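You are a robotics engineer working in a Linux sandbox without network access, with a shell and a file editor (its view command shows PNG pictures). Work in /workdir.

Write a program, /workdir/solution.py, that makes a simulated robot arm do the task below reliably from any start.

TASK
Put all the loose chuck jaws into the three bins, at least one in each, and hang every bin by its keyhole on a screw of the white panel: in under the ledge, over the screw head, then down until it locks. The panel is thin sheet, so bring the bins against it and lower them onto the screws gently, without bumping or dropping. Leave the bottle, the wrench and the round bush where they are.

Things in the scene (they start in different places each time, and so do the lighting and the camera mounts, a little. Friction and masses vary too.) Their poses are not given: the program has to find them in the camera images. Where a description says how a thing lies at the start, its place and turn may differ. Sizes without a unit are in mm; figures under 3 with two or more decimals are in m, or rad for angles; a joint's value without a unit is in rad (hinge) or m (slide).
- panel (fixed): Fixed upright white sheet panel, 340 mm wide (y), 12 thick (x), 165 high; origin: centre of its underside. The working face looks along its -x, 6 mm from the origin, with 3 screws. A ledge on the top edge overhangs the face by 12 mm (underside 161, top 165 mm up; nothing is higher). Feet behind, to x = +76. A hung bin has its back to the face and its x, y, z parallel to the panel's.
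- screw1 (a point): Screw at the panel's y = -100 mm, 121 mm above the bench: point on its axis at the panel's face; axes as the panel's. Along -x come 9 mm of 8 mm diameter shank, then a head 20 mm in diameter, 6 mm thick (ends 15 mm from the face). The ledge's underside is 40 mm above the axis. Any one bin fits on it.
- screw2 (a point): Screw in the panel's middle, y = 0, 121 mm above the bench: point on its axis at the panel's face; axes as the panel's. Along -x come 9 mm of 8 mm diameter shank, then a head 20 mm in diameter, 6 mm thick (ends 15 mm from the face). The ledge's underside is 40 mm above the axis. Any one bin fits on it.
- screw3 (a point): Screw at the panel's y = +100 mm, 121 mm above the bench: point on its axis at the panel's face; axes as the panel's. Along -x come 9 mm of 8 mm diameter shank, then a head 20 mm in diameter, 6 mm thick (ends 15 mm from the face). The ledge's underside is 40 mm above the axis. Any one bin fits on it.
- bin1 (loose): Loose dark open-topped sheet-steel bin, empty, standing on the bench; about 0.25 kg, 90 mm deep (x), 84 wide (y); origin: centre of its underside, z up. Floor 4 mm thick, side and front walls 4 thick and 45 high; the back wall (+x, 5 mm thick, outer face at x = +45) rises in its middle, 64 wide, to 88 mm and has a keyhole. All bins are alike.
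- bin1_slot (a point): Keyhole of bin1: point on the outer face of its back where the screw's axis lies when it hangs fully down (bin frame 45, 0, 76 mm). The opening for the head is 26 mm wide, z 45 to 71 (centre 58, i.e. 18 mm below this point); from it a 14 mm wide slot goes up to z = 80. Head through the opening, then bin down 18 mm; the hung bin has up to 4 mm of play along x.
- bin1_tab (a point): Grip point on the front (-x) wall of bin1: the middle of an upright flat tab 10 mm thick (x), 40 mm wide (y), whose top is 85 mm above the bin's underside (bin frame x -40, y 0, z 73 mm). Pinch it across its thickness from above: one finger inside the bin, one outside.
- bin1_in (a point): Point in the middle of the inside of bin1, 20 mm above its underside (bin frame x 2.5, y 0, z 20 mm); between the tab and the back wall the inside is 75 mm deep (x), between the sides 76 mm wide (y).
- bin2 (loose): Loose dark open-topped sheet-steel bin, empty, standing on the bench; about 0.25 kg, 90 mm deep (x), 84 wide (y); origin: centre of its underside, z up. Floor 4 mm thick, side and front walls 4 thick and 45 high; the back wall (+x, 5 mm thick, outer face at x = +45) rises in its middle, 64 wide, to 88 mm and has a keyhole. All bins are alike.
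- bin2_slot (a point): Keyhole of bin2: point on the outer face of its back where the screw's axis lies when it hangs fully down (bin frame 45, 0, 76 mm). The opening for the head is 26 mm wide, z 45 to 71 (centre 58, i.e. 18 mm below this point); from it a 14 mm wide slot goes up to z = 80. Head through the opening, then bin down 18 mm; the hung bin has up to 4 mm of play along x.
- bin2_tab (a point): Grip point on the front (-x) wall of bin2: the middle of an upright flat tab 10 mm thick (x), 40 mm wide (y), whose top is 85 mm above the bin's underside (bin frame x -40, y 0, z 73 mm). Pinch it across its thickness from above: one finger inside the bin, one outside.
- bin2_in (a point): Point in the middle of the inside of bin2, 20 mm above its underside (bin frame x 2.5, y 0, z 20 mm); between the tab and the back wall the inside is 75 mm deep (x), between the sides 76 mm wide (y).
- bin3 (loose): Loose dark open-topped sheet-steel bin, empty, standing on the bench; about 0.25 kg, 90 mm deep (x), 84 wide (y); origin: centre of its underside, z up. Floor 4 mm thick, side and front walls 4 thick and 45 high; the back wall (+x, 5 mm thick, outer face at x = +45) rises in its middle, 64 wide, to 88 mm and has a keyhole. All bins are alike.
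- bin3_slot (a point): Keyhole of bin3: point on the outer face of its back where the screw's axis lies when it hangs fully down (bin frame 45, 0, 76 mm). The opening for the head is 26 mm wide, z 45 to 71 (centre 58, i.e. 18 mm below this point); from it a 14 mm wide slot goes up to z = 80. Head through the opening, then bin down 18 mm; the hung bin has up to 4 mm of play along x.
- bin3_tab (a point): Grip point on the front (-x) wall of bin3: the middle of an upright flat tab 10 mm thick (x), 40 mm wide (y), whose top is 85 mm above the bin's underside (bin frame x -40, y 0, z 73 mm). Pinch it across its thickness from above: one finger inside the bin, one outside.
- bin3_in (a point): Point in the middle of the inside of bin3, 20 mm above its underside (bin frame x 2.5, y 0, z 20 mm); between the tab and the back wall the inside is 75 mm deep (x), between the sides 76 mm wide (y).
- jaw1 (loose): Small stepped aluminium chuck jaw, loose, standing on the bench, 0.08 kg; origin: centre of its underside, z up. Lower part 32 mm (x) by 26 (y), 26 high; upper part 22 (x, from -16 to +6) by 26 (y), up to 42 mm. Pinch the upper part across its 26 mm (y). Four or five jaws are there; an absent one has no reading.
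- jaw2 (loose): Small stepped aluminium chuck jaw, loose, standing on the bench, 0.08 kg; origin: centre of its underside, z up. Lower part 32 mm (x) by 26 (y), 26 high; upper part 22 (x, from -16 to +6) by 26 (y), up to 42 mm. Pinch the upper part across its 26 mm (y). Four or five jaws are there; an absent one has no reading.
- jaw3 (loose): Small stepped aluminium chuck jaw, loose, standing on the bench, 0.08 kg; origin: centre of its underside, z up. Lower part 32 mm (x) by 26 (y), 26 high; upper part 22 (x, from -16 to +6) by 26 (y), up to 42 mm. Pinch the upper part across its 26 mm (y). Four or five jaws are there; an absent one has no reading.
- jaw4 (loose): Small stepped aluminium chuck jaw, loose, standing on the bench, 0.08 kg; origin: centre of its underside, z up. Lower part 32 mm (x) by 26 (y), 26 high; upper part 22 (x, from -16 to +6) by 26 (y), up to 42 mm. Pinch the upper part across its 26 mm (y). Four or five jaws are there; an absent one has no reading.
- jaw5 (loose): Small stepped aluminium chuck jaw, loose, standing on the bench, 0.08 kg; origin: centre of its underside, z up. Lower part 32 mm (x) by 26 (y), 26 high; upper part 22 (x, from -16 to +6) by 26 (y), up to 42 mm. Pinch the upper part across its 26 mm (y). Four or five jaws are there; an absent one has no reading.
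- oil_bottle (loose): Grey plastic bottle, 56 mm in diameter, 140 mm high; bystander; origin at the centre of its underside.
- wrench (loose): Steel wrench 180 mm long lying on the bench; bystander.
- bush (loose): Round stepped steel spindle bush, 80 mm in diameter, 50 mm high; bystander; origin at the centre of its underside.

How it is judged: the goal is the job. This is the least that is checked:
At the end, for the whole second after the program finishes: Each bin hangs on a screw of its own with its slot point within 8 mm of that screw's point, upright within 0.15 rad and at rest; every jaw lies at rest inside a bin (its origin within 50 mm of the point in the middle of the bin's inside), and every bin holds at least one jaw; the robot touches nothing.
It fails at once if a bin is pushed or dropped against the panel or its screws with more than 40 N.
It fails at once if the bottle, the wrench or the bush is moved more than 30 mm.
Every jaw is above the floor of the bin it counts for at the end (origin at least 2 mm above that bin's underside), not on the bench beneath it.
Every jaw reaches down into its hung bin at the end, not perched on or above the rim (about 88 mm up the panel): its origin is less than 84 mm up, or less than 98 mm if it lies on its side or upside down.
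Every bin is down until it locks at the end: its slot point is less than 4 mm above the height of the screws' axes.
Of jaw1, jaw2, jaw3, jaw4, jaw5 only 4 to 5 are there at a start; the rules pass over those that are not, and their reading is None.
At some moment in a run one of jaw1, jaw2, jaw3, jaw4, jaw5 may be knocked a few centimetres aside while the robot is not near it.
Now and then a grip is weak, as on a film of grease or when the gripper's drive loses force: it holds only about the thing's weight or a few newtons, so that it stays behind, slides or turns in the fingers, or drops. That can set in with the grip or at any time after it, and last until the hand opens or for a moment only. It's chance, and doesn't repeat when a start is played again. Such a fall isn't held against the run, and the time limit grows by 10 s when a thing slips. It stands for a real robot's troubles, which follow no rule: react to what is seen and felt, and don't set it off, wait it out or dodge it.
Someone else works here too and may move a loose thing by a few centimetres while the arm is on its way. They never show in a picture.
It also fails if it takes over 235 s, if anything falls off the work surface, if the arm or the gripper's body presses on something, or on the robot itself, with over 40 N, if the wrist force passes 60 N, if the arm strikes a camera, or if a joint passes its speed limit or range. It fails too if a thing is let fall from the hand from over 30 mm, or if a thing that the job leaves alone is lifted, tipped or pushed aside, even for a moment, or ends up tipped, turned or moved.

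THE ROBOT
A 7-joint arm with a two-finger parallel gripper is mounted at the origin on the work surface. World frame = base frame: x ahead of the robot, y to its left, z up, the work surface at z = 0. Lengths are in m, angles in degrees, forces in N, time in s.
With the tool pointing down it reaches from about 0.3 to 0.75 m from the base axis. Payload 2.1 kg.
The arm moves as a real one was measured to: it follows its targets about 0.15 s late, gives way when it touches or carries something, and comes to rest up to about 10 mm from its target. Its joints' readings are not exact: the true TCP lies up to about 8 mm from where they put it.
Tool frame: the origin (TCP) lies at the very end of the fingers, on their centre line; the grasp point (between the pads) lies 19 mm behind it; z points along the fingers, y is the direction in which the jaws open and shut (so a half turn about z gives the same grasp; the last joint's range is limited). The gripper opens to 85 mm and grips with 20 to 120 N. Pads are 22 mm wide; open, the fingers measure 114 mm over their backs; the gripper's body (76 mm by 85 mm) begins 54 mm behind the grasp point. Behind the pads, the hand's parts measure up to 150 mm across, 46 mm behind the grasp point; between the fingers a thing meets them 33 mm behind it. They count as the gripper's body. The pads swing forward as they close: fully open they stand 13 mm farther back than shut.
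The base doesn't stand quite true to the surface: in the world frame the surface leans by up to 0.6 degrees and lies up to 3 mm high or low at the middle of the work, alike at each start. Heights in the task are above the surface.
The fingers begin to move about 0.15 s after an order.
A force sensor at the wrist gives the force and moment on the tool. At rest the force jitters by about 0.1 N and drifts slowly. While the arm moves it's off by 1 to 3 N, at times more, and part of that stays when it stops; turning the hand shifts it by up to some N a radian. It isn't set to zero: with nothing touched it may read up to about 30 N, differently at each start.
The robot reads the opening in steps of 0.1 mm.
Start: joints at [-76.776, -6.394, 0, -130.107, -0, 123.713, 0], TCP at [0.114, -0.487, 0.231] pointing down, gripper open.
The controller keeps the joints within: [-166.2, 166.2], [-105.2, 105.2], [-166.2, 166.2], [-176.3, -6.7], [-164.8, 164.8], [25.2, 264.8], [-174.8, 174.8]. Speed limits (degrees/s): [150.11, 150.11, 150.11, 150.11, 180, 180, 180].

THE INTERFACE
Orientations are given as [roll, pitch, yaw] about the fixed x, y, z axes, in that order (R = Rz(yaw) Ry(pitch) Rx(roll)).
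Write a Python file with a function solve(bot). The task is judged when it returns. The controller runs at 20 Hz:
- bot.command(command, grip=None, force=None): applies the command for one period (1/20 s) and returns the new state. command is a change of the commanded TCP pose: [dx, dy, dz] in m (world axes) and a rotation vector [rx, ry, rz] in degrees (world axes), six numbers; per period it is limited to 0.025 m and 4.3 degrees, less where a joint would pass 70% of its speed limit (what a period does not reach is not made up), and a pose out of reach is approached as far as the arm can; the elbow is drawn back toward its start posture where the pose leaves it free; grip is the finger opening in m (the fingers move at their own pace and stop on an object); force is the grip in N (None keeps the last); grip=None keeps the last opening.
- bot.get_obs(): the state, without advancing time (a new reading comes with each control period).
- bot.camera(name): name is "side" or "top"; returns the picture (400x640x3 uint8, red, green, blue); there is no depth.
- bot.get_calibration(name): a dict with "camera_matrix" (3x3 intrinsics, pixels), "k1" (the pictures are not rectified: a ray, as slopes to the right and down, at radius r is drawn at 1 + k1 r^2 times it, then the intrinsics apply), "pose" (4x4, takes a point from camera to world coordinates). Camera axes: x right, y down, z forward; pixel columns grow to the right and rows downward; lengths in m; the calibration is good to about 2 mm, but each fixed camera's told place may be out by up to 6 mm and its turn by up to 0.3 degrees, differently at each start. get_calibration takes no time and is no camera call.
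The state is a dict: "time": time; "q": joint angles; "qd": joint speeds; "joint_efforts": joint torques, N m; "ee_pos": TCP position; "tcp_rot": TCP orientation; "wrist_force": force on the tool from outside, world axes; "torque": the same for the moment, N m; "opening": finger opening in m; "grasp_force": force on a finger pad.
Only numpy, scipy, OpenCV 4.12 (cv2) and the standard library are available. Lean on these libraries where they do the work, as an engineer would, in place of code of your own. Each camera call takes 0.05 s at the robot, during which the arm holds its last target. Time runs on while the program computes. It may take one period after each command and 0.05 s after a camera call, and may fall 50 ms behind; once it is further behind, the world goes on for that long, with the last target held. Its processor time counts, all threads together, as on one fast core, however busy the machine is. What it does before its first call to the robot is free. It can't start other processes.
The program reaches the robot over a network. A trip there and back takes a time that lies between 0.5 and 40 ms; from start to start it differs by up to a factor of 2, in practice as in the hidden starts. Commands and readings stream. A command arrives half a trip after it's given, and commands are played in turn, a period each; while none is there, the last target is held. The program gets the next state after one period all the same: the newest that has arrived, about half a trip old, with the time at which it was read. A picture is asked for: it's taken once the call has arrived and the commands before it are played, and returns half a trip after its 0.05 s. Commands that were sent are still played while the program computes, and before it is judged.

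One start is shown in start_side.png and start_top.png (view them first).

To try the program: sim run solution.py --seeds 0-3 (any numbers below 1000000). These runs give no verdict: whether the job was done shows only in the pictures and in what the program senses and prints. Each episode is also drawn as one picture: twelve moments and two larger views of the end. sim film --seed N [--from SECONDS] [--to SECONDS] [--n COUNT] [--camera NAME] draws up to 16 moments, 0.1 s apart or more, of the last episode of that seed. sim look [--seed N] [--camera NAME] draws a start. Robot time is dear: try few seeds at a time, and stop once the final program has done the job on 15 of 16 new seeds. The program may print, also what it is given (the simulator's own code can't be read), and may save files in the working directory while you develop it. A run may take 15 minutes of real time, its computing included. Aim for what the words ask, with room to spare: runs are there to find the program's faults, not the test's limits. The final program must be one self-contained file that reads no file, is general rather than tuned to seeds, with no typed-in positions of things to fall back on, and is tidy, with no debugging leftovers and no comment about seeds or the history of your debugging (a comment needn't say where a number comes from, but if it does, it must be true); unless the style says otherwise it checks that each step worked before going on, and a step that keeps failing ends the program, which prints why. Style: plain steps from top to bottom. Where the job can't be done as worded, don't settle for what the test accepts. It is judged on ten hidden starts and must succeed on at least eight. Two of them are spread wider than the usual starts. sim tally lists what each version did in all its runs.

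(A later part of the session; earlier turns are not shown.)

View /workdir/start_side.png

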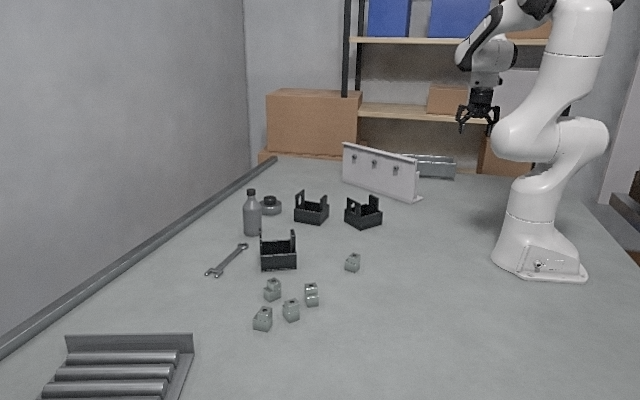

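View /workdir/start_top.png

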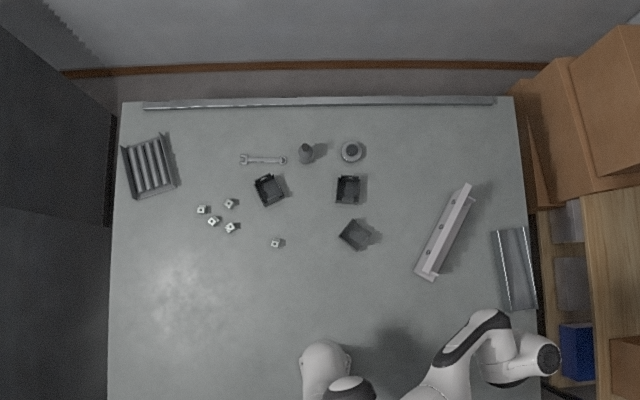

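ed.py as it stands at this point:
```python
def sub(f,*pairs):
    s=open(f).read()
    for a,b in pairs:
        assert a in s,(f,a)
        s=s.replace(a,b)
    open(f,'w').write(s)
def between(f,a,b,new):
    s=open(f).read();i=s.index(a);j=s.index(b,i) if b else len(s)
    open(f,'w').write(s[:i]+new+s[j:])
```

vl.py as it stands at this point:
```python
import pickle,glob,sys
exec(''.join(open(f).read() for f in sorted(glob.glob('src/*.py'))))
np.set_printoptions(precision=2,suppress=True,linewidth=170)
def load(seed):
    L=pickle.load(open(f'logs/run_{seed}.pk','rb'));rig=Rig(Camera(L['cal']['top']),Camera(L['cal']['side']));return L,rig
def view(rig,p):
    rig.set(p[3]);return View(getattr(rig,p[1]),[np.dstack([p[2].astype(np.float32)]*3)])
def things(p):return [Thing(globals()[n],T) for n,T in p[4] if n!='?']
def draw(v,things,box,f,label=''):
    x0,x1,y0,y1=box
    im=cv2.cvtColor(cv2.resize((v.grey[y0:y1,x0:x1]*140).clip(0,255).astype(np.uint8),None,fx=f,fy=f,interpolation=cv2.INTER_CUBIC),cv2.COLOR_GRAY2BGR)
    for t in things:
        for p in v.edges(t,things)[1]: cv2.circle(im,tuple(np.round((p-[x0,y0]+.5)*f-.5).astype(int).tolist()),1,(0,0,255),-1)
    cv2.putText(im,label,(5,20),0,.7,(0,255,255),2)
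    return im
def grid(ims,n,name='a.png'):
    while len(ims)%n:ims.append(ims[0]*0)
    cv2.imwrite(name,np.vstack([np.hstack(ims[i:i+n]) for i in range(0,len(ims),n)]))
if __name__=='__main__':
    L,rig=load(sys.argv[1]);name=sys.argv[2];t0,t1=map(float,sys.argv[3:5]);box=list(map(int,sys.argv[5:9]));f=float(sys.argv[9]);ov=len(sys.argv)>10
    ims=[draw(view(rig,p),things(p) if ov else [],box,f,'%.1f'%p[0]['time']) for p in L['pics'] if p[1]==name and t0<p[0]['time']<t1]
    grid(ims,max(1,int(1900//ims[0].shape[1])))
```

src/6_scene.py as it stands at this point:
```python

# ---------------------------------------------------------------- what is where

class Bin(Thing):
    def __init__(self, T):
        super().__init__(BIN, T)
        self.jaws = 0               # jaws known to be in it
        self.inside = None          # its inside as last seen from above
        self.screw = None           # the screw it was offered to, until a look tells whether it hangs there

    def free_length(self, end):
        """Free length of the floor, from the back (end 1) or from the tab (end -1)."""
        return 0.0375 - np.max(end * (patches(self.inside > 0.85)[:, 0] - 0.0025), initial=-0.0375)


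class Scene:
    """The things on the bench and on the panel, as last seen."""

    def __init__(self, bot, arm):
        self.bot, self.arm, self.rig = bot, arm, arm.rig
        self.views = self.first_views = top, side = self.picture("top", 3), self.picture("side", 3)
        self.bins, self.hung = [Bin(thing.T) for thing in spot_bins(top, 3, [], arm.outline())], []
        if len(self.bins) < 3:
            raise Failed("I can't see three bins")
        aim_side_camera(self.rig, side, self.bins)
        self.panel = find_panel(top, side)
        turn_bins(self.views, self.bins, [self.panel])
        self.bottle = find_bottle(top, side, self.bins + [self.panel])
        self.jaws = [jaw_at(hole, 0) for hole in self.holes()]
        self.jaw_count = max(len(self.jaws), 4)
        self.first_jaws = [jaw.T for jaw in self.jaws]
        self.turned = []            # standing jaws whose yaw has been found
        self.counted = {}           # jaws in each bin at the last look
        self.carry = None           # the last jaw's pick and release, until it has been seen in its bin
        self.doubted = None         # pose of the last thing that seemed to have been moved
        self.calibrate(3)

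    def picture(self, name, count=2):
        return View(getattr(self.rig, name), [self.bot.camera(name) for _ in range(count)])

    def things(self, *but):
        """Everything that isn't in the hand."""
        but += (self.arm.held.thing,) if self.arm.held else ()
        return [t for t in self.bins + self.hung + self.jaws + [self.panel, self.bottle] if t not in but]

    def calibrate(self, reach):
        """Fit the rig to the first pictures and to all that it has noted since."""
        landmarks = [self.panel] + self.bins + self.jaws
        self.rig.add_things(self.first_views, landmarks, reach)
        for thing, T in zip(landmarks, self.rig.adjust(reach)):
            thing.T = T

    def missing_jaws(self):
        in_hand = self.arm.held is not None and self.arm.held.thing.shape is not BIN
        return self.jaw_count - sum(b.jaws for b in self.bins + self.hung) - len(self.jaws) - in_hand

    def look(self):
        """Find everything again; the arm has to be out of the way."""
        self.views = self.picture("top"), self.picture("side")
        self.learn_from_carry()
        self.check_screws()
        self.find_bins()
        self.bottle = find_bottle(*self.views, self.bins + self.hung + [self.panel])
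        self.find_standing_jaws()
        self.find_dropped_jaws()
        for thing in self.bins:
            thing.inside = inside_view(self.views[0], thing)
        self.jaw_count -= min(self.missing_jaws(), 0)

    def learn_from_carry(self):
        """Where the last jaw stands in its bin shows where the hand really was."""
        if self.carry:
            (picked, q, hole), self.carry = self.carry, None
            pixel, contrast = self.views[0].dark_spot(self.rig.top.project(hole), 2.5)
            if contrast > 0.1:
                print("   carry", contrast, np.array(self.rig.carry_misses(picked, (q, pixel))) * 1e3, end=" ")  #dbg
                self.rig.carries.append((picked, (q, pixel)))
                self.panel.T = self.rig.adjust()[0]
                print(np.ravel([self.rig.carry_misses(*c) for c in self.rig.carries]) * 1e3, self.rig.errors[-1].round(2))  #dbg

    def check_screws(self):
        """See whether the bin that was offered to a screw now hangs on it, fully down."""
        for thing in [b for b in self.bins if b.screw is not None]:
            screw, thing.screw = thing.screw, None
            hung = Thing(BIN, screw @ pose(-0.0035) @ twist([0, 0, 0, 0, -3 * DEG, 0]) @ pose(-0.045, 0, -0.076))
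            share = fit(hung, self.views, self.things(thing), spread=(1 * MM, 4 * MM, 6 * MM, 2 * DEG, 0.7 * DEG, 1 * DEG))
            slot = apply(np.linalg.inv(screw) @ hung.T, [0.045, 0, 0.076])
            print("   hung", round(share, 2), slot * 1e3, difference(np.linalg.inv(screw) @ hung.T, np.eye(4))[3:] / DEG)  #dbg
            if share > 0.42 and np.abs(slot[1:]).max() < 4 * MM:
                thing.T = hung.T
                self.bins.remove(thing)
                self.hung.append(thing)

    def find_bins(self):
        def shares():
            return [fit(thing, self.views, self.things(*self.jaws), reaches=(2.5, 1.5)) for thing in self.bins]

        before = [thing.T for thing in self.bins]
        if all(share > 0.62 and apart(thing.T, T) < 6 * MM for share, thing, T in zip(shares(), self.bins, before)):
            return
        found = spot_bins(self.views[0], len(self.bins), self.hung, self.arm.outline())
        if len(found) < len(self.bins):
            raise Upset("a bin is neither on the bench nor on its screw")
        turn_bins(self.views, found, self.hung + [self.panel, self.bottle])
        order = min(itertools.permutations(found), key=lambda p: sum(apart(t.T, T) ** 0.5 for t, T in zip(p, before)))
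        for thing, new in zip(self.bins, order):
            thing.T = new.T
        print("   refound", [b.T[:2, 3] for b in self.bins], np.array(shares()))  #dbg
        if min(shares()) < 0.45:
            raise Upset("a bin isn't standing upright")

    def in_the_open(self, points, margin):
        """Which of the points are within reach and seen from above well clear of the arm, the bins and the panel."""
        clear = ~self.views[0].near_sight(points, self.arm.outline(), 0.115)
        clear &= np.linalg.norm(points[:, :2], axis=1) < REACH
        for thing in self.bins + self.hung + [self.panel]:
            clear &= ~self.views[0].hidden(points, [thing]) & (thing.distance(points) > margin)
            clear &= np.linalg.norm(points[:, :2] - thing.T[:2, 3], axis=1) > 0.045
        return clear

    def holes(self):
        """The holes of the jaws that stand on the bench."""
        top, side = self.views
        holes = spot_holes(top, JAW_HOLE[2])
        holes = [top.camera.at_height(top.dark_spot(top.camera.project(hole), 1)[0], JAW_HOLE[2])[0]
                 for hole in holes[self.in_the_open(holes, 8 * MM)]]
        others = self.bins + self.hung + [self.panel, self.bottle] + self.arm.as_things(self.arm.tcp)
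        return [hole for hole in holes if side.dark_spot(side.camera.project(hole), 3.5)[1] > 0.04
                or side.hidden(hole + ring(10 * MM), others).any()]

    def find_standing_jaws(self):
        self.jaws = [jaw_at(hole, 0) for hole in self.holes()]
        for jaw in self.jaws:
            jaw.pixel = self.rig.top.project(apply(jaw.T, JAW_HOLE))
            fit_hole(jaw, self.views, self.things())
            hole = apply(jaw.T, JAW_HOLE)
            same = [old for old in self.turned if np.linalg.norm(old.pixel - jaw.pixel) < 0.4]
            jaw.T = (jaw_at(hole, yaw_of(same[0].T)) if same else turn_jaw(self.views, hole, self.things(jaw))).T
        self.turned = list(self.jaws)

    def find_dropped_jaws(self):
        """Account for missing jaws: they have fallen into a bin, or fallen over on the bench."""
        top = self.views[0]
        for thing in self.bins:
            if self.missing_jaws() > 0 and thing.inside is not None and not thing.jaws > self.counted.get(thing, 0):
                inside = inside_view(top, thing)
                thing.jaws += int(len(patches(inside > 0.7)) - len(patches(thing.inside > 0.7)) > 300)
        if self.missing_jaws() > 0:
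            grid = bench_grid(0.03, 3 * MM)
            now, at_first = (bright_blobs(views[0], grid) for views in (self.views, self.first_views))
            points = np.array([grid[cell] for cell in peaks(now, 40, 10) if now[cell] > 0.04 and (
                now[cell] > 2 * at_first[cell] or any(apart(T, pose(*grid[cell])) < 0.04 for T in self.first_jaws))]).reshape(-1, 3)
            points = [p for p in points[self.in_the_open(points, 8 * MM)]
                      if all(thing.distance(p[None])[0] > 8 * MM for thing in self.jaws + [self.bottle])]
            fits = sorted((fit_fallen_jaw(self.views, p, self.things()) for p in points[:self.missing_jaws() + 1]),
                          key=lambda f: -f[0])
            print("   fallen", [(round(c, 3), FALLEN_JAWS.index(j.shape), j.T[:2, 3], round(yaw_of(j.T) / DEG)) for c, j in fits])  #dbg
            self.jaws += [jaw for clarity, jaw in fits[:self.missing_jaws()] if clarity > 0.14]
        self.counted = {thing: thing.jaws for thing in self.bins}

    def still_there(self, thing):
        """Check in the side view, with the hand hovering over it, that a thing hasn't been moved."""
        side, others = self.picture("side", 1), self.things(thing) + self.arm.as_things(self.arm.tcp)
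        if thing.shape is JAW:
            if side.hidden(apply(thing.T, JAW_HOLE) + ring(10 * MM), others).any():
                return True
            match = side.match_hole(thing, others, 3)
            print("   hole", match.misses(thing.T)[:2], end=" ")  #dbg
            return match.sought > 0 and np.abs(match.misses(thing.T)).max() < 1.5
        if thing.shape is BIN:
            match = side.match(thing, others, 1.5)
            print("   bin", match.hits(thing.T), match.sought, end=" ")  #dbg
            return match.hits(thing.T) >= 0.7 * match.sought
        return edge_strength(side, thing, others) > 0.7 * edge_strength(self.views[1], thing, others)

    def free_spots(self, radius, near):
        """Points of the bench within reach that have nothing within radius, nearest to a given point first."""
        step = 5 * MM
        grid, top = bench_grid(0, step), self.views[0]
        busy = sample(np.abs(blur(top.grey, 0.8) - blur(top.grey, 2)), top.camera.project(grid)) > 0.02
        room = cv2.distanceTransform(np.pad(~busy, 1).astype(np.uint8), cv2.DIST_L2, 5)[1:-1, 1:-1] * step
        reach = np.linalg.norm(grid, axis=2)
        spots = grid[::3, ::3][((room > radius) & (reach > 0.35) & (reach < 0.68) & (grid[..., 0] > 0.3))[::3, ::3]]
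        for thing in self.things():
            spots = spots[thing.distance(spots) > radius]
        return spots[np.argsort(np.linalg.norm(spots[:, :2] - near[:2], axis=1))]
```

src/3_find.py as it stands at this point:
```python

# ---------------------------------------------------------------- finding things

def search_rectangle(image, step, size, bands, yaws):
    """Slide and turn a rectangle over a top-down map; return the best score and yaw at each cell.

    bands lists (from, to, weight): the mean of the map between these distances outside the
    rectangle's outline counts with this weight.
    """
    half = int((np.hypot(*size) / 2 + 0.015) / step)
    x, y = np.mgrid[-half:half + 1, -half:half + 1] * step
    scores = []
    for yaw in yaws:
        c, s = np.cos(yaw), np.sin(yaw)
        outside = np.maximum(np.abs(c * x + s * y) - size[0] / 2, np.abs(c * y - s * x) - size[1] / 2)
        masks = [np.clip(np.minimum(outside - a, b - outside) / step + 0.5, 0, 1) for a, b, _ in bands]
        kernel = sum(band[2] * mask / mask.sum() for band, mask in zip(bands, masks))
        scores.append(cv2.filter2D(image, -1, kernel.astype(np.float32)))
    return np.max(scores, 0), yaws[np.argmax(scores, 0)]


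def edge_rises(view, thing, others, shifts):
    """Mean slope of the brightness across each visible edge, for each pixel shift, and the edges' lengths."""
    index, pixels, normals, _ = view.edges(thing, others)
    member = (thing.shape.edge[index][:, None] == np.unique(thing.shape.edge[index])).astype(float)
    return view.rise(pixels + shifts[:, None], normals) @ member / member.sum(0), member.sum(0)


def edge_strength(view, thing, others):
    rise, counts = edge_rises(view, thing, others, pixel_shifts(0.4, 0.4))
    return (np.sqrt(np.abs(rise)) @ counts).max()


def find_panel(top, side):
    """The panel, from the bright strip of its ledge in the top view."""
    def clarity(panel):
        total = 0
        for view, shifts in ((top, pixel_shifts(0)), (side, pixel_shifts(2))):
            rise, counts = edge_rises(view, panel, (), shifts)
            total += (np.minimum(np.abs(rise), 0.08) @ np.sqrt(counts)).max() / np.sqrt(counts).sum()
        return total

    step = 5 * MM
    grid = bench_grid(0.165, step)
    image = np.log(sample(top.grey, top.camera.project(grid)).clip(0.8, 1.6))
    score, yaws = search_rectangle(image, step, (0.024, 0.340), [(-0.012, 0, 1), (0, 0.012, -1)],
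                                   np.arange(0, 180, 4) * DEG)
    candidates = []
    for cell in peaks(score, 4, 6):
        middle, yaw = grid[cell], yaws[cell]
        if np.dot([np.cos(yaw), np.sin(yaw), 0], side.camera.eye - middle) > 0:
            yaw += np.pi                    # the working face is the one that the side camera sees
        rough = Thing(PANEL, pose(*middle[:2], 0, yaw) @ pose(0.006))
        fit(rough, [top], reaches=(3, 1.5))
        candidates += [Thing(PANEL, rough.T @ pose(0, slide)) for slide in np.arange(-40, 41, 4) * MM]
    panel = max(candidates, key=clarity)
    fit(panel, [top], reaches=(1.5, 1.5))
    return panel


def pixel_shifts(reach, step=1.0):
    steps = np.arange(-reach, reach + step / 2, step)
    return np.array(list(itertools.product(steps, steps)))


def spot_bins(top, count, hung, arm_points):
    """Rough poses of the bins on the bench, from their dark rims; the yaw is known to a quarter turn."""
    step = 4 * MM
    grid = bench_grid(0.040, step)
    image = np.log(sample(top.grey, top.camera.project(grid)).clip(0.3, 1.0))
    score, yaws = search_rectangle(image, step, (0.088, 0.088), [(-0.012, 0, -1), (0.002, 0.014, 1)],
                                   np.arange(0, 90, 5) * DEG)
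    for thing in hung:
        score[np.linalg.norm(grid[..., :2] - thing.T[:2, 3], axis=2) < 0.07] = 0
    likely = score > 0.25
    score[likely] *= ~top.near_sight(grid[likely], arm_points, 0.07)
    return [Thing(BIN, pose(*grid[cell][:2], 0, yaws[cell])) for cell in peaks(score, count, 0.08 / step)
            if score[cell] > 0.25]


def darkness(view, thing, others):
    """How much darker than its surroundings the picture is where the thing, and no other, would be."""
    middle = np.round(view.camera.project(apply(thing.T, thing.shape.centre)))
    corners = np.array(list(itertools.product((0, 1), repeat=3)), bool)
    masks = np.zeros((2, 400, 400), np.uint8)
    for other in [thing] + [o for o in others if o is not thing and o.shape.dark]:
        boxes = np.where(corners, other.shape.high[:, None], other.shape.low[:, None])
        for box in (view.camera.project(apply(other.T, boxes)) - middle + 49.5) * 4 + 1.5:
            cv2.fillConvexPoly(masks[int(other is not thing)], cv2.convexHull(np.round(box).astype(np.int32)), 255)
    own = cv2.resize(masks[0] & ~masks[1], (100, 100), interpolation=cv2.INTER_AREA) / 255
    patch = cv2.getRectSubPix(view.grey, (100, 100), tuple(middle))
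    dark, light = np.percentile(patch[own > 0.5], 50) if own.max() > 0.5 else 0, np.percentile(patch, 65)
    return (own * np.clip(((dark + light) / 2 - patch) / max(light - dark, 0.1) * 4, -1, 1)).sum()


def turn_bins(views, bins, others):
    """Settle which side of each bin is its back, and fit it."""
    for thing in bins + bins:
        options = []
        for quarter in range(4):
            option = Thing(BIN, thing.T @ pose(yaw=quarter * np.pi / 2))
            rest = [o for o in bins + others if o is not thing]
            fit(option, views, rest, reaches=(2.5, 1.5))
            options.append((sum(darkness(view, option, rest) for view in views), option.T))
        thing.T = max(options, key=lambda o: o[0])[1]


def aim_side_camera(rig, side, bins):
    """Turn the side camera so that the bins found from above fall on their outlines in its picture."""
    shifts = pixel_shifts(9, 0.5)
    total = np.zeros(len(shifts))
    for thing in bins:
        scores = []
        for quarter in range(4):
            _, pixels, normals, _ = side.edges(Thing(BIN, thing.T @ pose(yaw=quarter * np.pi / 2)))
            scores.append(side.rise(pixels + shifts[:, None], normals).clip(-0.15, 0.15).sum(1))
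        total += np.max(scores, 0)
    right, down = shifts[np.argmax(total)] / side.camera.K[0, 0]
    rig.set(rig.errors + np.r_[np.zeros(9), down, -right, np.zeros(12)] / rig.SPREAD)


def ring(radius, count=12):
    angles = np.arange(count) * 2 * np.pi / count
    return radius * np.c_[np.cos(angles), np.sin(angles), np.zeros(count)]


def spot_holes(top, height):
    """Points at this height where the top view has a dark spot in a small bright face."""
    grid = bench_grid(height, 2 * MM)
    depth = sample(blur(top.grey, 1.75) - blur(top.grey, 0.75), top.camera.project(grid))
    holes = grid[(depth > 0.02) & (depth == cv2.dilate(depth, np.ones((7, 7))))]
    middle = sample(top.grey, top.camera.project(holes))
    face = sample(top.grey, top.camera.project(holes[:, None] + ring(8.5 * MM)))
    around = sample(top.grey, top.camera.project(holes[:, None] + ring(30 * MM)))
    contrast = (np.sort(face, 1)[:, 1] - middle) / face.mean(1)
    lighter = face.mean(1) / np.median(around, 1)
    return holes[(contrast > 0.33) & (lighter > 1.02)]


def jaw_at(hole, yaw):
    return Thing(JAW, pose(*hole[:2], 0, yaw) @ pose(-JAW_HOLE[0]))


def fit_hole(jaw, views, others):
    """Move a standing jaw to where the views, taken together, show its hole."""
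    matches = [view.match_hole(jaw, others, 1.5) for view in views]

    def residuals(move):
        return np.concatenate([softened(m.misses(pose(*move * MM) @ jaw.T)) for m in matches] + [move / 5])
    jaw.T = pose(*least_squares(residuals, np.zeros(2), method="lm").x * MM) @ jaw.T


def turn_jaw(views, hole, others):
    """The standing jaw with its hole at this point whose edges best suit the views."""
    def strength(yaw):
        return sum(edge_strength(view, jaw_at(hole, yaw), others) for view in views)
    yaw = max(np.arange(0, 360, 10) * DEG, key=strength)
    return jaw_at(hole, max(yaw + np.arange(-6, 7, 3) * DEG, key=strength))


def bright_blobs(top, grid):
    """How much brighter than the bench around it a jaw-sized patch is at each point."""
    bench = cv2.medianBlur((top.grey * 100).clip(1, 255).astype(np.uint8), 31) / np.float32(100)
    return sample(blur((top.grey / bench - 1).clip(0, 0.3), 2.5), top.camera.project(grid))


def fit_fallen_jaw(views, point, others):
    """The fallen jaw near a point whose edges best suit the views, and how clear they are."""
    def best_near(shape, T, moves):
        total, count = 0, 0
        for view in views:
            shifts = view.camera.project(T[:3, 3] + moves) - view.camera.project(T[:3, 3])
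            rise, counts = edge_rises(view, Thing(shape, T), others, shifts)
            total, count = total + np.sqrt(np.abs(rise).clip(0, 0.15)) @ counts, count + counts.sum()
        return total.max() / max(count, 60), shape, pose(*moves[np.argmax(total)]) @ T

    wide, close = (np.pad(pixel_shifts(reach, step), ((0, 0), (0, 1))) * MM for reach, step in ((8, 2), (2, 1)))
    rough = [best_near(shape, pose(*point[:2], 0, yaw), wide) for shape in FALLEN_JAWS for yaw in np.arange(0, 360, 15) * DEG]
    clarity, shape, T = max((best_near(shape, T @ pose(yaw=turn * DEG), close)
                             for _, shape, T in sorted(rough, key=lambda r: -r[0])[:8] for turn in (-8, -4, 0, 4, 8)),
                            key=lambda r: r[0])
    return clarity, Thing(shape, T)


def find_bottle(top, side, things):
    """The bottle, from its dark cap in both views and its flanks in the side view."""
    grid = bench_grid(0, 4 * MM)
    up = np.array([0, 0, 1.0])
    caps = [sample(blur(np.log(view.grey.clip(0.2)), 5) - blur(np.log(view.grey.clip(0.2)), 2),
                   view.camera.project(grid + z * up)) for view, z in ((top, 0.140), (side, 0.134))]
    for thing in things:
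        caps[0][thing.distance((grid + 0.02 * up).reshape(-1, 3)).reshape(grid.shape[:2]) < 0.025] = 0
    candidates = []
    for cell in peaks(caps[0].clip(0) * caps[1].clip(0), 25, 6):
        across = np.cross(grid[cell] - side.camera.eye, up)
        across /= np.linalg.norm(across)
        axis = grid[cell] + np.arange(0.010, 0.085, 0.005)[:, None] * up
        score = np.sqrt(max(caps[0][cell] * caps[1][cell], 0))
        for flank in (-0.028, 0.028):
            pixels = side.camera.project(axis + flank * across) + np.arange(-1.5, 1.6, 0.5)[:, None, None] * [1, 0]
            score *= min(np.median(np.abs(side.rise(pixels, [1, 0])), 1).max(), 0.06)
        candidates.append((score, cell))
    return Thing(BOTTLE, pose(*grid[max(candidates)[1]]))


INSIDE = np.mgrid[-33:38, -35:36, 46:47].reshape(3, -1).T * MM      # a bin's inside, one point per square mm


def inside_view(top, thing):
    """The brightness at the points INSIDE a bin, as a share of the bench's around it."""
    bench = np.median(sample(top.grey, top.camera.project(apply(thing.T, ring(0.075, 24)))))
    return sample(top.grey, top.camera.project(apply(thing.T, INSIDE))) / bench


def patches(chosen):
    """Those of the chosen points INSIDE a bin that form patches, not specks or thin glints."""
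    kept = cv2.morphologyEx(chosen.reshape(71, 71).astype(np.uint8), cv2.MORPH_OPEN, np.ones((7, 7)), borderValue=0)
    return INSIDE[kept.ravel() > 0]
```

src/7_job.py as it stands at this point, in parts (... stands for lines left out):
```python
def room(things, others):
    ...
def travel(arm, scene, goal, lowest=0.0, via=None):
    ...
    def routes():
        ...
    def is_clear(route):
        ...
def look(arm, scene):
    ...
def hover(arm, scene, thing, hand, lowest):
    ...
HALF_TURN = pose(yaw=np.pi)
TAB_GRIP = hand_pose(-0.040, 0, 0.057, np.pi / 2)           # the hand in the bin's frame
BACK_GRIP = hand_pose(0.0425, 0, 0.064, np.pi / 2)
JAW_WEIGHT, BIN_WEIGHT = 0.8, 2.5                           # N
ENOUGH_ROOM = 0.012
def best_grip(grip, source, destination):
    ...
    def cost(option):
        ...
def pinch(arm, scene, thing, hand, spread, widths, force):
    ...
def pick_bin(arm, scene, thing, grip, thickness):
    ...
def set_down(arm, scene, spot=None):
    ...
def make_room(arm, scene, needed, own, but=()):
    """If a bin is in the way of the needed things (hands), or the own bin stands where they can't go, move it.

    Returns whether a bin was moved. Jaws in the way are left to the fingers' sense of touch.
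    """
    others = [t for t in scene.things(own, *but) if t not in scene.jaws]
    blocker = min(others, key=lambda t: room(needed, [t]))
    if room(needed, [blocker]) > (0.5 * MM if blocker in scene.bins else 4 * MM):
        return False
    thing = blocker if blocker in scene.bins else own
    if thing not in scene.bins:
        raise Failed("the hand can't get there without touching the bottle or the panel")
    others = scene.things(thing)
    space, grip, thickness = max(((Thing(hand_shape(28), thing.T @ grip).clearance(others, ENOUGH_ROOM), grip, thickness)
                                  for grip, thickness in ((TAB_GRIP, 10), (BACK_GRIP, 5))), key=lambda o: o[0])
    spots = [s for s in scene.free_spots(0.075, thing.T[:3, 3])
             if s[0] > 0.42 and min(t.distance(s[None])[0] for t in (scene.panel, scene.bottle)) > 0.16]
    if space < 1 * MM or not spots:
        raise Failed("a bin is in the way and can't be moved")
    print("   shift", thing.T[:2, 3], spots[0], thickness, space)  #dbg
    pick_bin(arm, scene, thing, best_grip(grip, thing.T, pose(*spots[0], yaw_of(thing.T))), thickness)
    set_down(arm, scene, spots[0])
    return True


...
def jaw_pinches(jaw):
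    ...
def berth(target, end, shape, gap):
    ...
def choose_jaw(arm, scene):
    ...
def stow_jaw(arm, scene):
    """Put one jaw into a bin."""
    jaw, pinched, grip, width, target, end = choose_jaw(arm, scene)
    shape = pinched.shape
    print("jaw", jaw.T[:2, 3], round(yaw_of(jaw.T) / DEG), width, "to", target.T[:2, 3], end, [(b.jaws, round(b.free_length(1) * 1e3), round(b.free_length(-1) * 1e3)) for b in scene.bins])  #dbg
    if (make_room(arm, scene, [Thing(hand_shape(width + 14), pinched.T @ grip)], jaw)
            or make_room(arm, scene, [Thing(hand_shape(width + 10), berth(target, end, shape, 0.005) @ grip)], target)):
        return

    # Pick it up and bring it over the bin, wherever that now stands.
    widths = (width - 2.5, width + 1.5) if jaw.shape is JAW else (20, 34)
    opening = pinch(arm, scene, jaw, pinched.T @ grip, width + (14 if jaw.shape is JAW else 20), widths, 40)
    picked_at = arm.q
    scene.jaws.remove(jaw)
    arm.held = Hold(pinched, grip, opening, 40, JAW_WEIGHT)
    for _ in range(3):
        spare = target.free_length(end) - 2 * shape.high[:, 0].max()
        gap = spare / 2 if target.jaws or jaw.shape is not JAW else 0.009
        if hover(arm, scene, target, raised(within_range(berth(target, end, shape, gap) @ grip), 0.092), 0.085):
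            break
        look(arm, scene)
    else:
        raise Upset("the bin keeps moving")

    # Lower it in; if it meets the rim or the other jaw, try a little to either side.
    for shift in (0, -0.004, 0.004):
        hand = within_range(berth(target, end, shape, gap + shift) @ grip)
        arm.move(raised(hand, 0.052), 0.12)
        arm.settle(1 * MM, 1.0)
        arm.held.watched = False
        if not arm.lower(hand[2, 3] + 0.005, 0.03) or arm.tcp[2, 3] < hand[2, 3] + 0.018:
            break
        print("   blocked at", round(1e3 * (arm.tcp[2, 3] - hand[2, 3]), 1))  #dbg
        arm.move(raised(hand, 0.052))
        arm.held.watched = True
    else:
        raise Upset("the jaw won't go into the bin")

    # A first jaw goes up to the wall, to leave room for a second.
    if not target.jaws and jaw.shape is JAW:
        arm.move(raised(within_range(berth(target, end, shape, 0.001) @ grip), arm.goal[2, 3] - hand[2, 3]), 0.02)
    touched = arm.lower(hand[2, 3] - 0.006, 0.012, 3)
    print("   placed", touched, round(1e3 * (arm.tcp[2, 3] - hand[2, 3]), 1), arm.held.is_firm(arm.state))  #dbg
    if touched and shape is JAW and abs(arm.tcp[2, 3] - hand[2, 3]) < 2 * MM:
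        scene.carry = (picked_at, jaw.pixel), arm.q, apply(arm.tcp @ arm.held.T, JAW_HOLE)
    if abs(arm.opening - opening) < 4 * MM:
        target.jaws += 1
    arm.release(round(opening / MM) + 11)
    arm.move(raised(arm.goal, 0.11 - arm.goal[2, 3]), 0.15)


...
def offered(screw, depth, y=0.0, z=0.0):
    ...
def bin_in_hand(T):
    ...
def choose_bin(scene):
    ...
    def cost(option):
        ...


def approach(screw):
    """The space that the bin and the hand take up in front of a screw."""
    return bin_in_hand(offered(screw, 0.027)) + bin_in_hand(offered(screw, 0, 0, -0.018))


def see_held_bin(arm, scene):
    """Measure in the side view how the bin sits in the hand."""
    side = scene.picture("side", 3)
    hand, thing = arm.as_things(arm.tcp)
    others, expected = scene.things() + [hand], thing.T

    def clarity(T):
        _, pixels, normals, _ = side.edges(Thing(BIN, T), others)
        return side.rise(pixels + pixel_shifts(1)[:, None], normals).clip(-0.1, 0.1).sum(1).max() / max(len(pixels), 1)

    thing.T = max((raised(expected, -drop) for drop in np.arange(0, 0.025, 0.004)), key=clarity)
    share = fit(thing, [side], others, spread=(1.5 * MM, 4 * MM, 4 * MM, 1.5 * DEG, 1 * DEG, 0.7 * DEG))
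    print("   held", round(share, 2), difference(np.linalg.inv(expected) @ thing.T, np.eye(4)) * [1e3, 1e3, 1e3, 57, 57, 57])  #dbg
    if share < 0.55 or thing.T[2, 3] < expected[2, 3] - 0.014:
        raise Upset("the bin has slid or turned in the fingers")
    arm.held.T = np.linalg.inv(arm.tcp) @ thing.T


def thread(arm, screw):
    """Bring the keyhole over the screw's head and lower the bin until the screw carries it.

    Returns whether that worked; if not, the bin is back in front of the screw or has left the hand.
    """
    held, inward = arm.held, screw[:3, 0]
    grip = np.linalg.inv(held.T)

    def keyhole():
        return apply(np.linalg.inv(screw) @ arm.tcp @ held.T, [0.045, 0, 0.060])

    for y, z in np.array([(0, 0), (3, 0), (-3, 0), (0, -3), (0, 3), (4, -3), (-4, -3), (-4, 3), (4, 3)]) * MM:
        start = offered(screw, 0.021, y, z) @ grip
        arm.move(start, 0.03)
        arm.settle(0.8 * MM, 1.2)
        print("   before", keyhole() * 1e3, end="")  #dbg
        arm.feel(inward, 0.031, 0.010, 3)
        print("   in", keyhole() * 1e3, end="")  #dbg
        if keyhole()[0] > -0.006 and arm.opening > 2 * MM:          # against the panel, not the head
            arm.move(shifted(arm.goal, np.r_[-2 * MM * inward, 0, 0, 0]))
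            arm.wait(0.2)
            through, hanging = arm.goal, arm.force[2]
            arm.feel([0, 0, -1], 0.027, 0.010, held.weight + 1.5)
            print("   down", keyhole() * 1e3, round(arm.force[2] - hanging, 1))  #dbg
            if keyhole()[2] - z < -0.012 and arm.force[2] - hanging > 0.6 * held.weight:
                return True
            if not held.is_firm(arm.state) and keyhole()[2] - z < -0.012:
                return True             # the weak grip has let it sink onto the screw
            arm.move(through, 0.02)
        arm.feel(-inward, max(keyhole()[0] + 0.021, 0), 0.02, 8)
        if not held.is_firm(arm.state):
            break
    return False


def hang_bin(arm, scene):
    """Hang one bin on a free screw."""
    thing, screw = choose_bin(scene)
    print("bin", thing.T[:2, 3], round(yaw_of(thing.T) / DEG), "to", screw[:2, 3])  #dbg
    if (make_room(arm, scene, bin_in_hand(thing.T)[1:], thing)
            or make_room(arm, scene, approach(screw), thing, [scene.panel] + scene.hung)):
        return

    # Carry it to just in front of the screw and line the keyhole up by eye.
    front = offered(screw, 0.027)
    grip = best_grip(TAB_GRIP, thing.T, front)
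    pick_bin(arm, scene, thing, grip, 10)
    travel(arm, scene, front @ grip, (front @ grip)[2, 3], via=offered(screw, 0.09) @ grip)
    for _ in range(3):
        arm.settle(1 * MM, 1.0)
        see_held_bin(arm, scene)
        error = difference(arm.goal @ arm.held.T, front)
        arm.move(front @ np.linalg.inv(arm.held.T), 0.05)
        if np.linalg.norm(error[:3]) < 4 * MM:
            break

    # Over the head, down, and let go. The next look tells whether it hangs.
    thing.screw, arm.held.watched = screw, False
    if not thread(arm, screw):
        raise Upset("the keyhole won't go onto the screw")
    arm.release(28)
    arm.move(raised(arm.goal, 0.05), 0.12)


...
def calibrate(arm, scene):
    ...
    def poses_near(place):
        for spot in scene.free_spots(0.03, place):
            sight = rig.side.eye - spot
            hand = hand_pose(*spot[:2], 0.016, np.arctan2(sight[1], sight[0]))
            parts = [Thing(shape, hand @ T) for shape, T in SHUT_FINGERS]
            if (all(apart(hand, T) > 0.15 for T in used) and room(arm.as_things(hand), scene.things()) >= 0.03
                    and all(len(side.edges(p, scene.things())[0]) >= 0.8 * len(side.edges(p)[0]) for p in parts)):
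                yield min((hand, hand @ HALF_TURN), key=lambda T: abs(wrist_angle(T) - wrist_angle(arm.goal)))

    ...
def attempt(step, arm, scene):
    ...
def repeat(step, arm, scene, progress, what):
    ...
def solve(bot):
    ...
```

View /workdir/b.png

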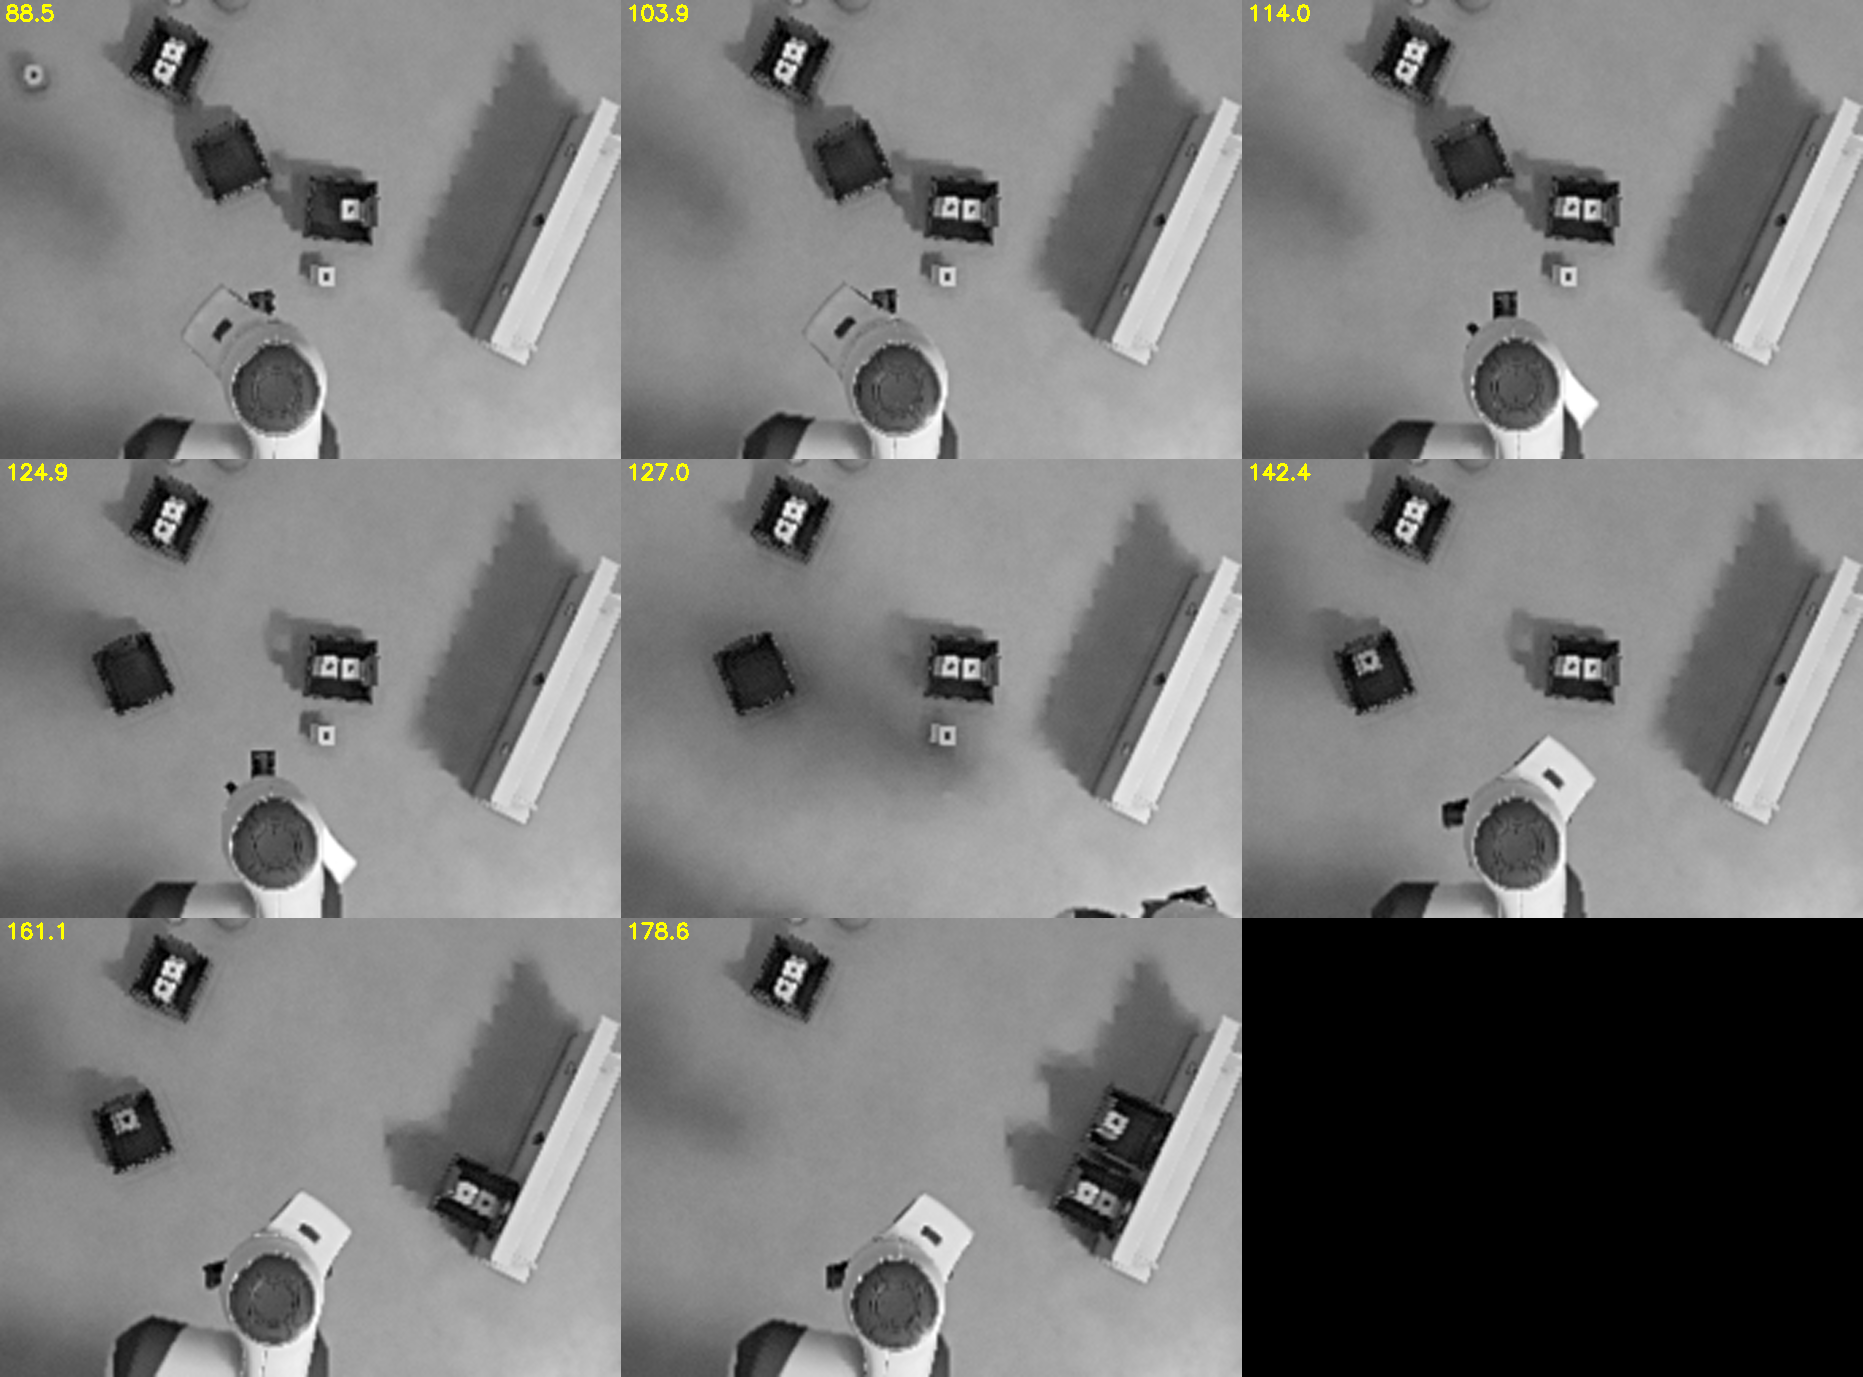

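```bash
cd /workdir; python3 - <<'E'
from ed import *
f='src/6_scene.py'
sub(f,("def in_the_open(self, points, margin):","def in_the_open(self, points, arm_radius):"),("self.arm.outline(), 0.115)","self.arm.outline(), arm_radius)"),
("(thing.distance(points) > margin)","(thing.distance(points) > 8 * MM)"),("self.in_the_open(holes, 8 * MM)","self.in_the_open(holes, 0.06)"),("self.in_the_open(points, 8 * MM)","self.in_the_open(points, 0.12)"),
("(grid[..., 0] > 0.3))","(grid[..., 0] > nearest_x))"),("def free_spots(self, radius, near):","def free_spots(self, radius, near, nearest_x=0.42):"))
between(f,"    def check_screws","    def find_bins",'''    def check_screws(self):
        """See whether the bin that was offered to a screw now hangs on it, fully down."""
        for thing in [b for b in self.bins if b.screw is not None]:
            hung, others = Thing(BIN, thing.screw @ HUNG), self.things(thing)
            share = fit(hung, self.views, others, spread=(1 * MM, 3 * MM, 0, 2 * DEG, 0, 0))
            clarity = [outline_clarity(self.views[1], raised(hung.T, z), others) for z in (0, 0.010, 0.014, 0.018)]
            print("   hung", round(share, 2), difference(np.linalg.inv(thing.screw @ HUNG) @ hung.T, np.eye(4)) * [1e3, 1e3, 1e3, 57, 57, 57], np.array(clarity) * 100)  #dbg
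            if share > 0.4 and np.argmax(clarity) == 0:
                thing.T = hung.T
                self.bins.remove(thing)
                self.hung.append(thing)
            thing.screw = None

''')
sub('src/1_geo.py',("REACH =","HUNG = pose(-0.0035) @ twist([0, 0, 0, 0, -3 * DEG, 0]) @ pose(-0.045, 0, -0.076)      # a bin on its screw\nREACH ="))
sub('src/3_find.py',('''def turn_bins(''','''def outline_clarity(view, T, others):
    """How clearly the picture shows the outline of a bin at pose T, give or take a little."""
    _, pixels, normals, _ = view.edges(Thing(BIN, T), others)
    shifts = np.array(list(itertools.product(np.arange(-1.5, 1.6, 0.5), (-0.4, 0, 0.4))))
    return view.rise(pixels + shifts[:, None], normals).clip(-0.1, 0.1).sum(1).max() / max(len(pixels), 1)


def turn_bins('''),
("cv2.medianBlur((top.grey * 100).clip(1, 255).astype(np.uint8), 31)","cv2.medianBlur(cv2.dilate((top.grey * 100).clip(1, 255).astype(np.uint8), np.ones((5, 5))), 41)"))
f='src/7_job.py'
between(f,"def see_held_bin","def thread",'''def measure_held_bin(arm, scene):
    """Find how the bin sits in the hand: sideways by eye; in height by feeling for the bench, if it seems to have slid."""
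    side = scene.picture("side", 3)
    hand, thing = arm.as_things(arm.tcp)
    others, start = scene.things() + [hand], arm.goal
    expected = thing.T  #dbg
    drops = np.arange(0, 0.025, 0.002)
    clarity = np.array([outline_clarity(side, raised(thing.T, -drop), others) for drop in drops])
    drop = drops[np.argmax(clarity)] if clarity.max() > 1.1 * clarity[:2].max() else 0
    thing.T = raised(thing.T, -drop)
    share = fit(thing, [side], others, spread=(0, 4 * MM, 0, 0, 0, 0.5 * DEG))
    print("   held", round(share, 2), difference(np.linalg.inv(expected) @ thing.T, np.eye(4))[[1, 2, 5]] * [1e3, 1e3, 57], np.round(clarity * 1000))  #dbg
    if share < 0.45:
        raise Upset("the bin has turned in the fingers")
    arm.held.T = np.linalg.inv(arm.tcp) @ thing.T
    if drop:
        bench = start[2, 3] - (start @ arm.held.T)[2, 3]
        if arm.lower(bench + 0.008, 0.04, 3) or not arm.lower(bench - drop - 0.004, 0.012, 2.5):
            raise Upset("the bin has slid in the fingers")
        arm.held.T = np.linalg.inv(arm.tcp) @ raised(arm.tcp @ arm.held.T, -0.001 - (arm.tcp @ arm.held.T)[2, 3])
        print("   felt", arm.tcp[2, 3])  #dbg
        if arm.tcp[2, 3] > TAB_GRIP[2, 3] + 0.012:
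            raise Upset("the bin has slid in the fingers")
        arm.move(start, 0.1)


''')
between(f,"    for _ in range(3):\n        arm.settle(1 * MM, 1.0)\n        see_held","\n    # Over the head",'''    arm.settle(1 * MM, 1.0)
    measure_held_bin(arm, scene)
    arm.move(front @ np.linalg.inv(arm.held.T), 0.05)
''')
sub(f,("z - 0.060","z - 0.058"),("[0.045, 0, 0.060]","[0.045, 0, 0.058]"),("scene.free_spots(0.03, place)","scene.free_spots(0.03, place, 0.3)"),
("             if s[0] > 0.42 and min(","             if min("),("keyhole()[2] - z < -0.012","keyhole()[2] < -0.0125"))
E
cat > t6.py <<'E'
from vl import *
import types
for s in sys.argv[1:]:
    L,rig=load(s);P=L['pics'];first=(view(rig,P[0]),view(rig,P[1]))
    for i,p in enumerate(P):
        if p[1]=='top' and p[4]:
            sc=Scene.__new__(Scene);sc.views=top,side=view(rig,p),view(rig,P[i+1]);th=things(p)
            arm=Arm.__new__(Arm);arm.state=p[0];arm.rig=rig;arm.held=None;arm.spread=30;sc.arm=arm
            sc.bins=[t for t in th if t.shape is BIN];sc.hung=[];sc.panel=[t for t in th if t.shape is PANEL][0];sc.bottle=th[-1]
            if i+2<len(P):sc.bins=[t for t in things(P[i+2]) if t.shape is BIN]
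            out=[]
            for h in sc.holes():
                face=sample(top.grey,top.camera.project(h+ring(8.5*MM)));mid=sample(top.grey,top.camera.project(h[None]))[0];ar=sample(top.grey,top.camera.project(h+ring(30*MM)))
                c=(np.sort(face)[1]-mid)/face.mean();l=face.mean()/np.median(ar);cs=side.dark_spot(side.camera.project(h),3.5)[1];l2=face.mean()/np.percentile(ar,80)
                if c<.45 or l2<1.12 or cs<.08:out.append(np.r_[h[:2],c,l,l2,cs])
            grid=bench_grid(.03,3*MM);now,af=bright_blobs(top,grid),bright_blobs(first[0],grid)
            pts=[(grid[c],now[c],af[c]) for c in peaks(now,40,10) if now[c]>.015 and sc.in_the_open(grid[c][None],.12)[0]]
            H=sc.holes()
            jw=[round(float(n),2) for g,n,a in pts if any(np.linalg.norm((g-h)[:2])<.025 for h in H)]
            ot=[np.r_[g[:2],n,a] for g,n,a in pts if not any(np.linalg.norm((g-h)[:2])<.025 for h in H) and n>2*a]
            print(s,round(p[0]['time']),len(H),*out,'| jaws',jw,'other',*ot)
E
python3 t6.py 0 3 5 7 8
```

```text
0 21 4 | jaws [0.22, 0.17, 0.17, 0.14] other [ 0.16 -0.37  0.04  0.  ]
0 37 3 | jaws [0.17, 0.17, 0.14] other [ 0.16 -0.37  0.04  0.  ]
0 52 2 | jaws [0.17, 0.14] other [ 0.16 -0.37  0.04  0.  ]
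0 67 1 | jaws [0.17] other [ 0.16 -0.37  0.03  0.  ] [ 0.49 -0.6   0.03  0.01]
0 83 0 | jaws [] other [ 0.16 -0.37  0.04  0.  ]
0 99 0 | jaws [] other
0 116 0 | jaws [] other [ 0.16 -0.36  0.03  0.  ]
0 131 0 | jaws [] other [ 0.16 -0.36  0.03  0.  ]
0 147 2 | jaws [0.19, 0.13, 0.06] other [ 0.16 -0.36  0.03  0.  ]
3 22 5 | jaws [0.18, 0.18, 0.17, 0.15, 0.12] other
3 38 4 | jaws [0.18, 0.18, 0.18, 0.12] other
3 55 3 | jaws [0.19, 0.18, 0.12] other
3 70 2 | jaws [0.19, 0.18] other
3 85 1 | jaws [0.18] other
3 96 1 | jaws [0.18] other
3 110 0 | jaws [] other
3 126 0 | jaws [] other
3 144 0 | jaws [] other
3 154 0 | jaws [] other
3 172 0 | jaws [] other [ 0.37 -0.39  0.18  0.03] [ 0.32 -0.4   0.17  0.  ] [ 0.4  -0.39  0.11  0.01] [ 0.43 -0.38  0.06  0.03]
5 41 4 | jaws [0.19, 0.17, 0.16, 0.11] other
5 56 3 | jaws [0.18, 0.17, 0.16] other
5 70 2 | jaws [0.18, 0.16] other
5 86 1 | jaws [0.18] other
5 101 0 | jaws [] other
5 119 0 | jaws [] other
5 129 0 | jaws [] other
5 145 0 | jaws [] other
5 176 2 [ 0.62 -0.13  0.72  3.36  1.21  0.05] | jaws [0.07] other
7 21 5 | jaws [0.15, 0.13, 0.12, 0.12, 0.11] other
7 37 4 | jaws [0.16, 0.14, 0.12, 0.11] other
7 52 3 | jaws [0.16, 0.14, 0.11] other
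7 66 2 | jaws [0.13, 0.11] other
7 81 1 | jaws [0.13] other
7 96 0 | jaws [] other
7 112 0 | jaws [] other
7 131 0 | jaws [] other
7 148 0 | jaws [] other [ 0.48 -0.18  0.13  0.  ]
8 29 5 | jaws [0.16, 0.14, 0.11, 0.11, 0.11] other [ 0.29 -0.36  0.18  0.02]
8 45 4 | jaws [0.17, 0.15, 0.11, 0.11] other [ 0.29 -0.36  0.17  0.02]
8 60 3 | jaws [0.16, 0.12, 0.11] other [ 0.29 -0.36  0.18  0.01]
8 75 2 | jaws [0.11, 0.1] other [ 0.29 -0.36  0.18  0.01]
8 88 2 | jaws [0.11] other [ 0.29 -0.36  0.17  0.02]
8 104 1 | jaws [] other [ 0.29 -0.36  0.17  0.02]
8 114 1 | jaws [] other [ 0.29 -0.36  0.18  0.02]
8 125 1 | jaws [] other [ 0.29 -0.36  0.18  0.01] [ 0.25 -0.32  0.05  0.  ]
8 127 1 | jaws [0.16] other [ 0.29 -0.36  0.17  0.02] [0.3  0.33 0.05 0.  ]
8 142 0 | jaws [] other [ 0.29 -0.36  0.17  0.01]
8 161 0 | jaws [] other [ 0.29 -0.36  0.17  0.01] [ 0.48 -0.24  0.06  0.02]
8 179 1 [ 0.39 -0.32  0.41  1.6   1.26  0.01] | jaws [] other [ 0.45 -0.31  0.2   0.  ] [ 0.29 -0.36  0.17  0.02]
```

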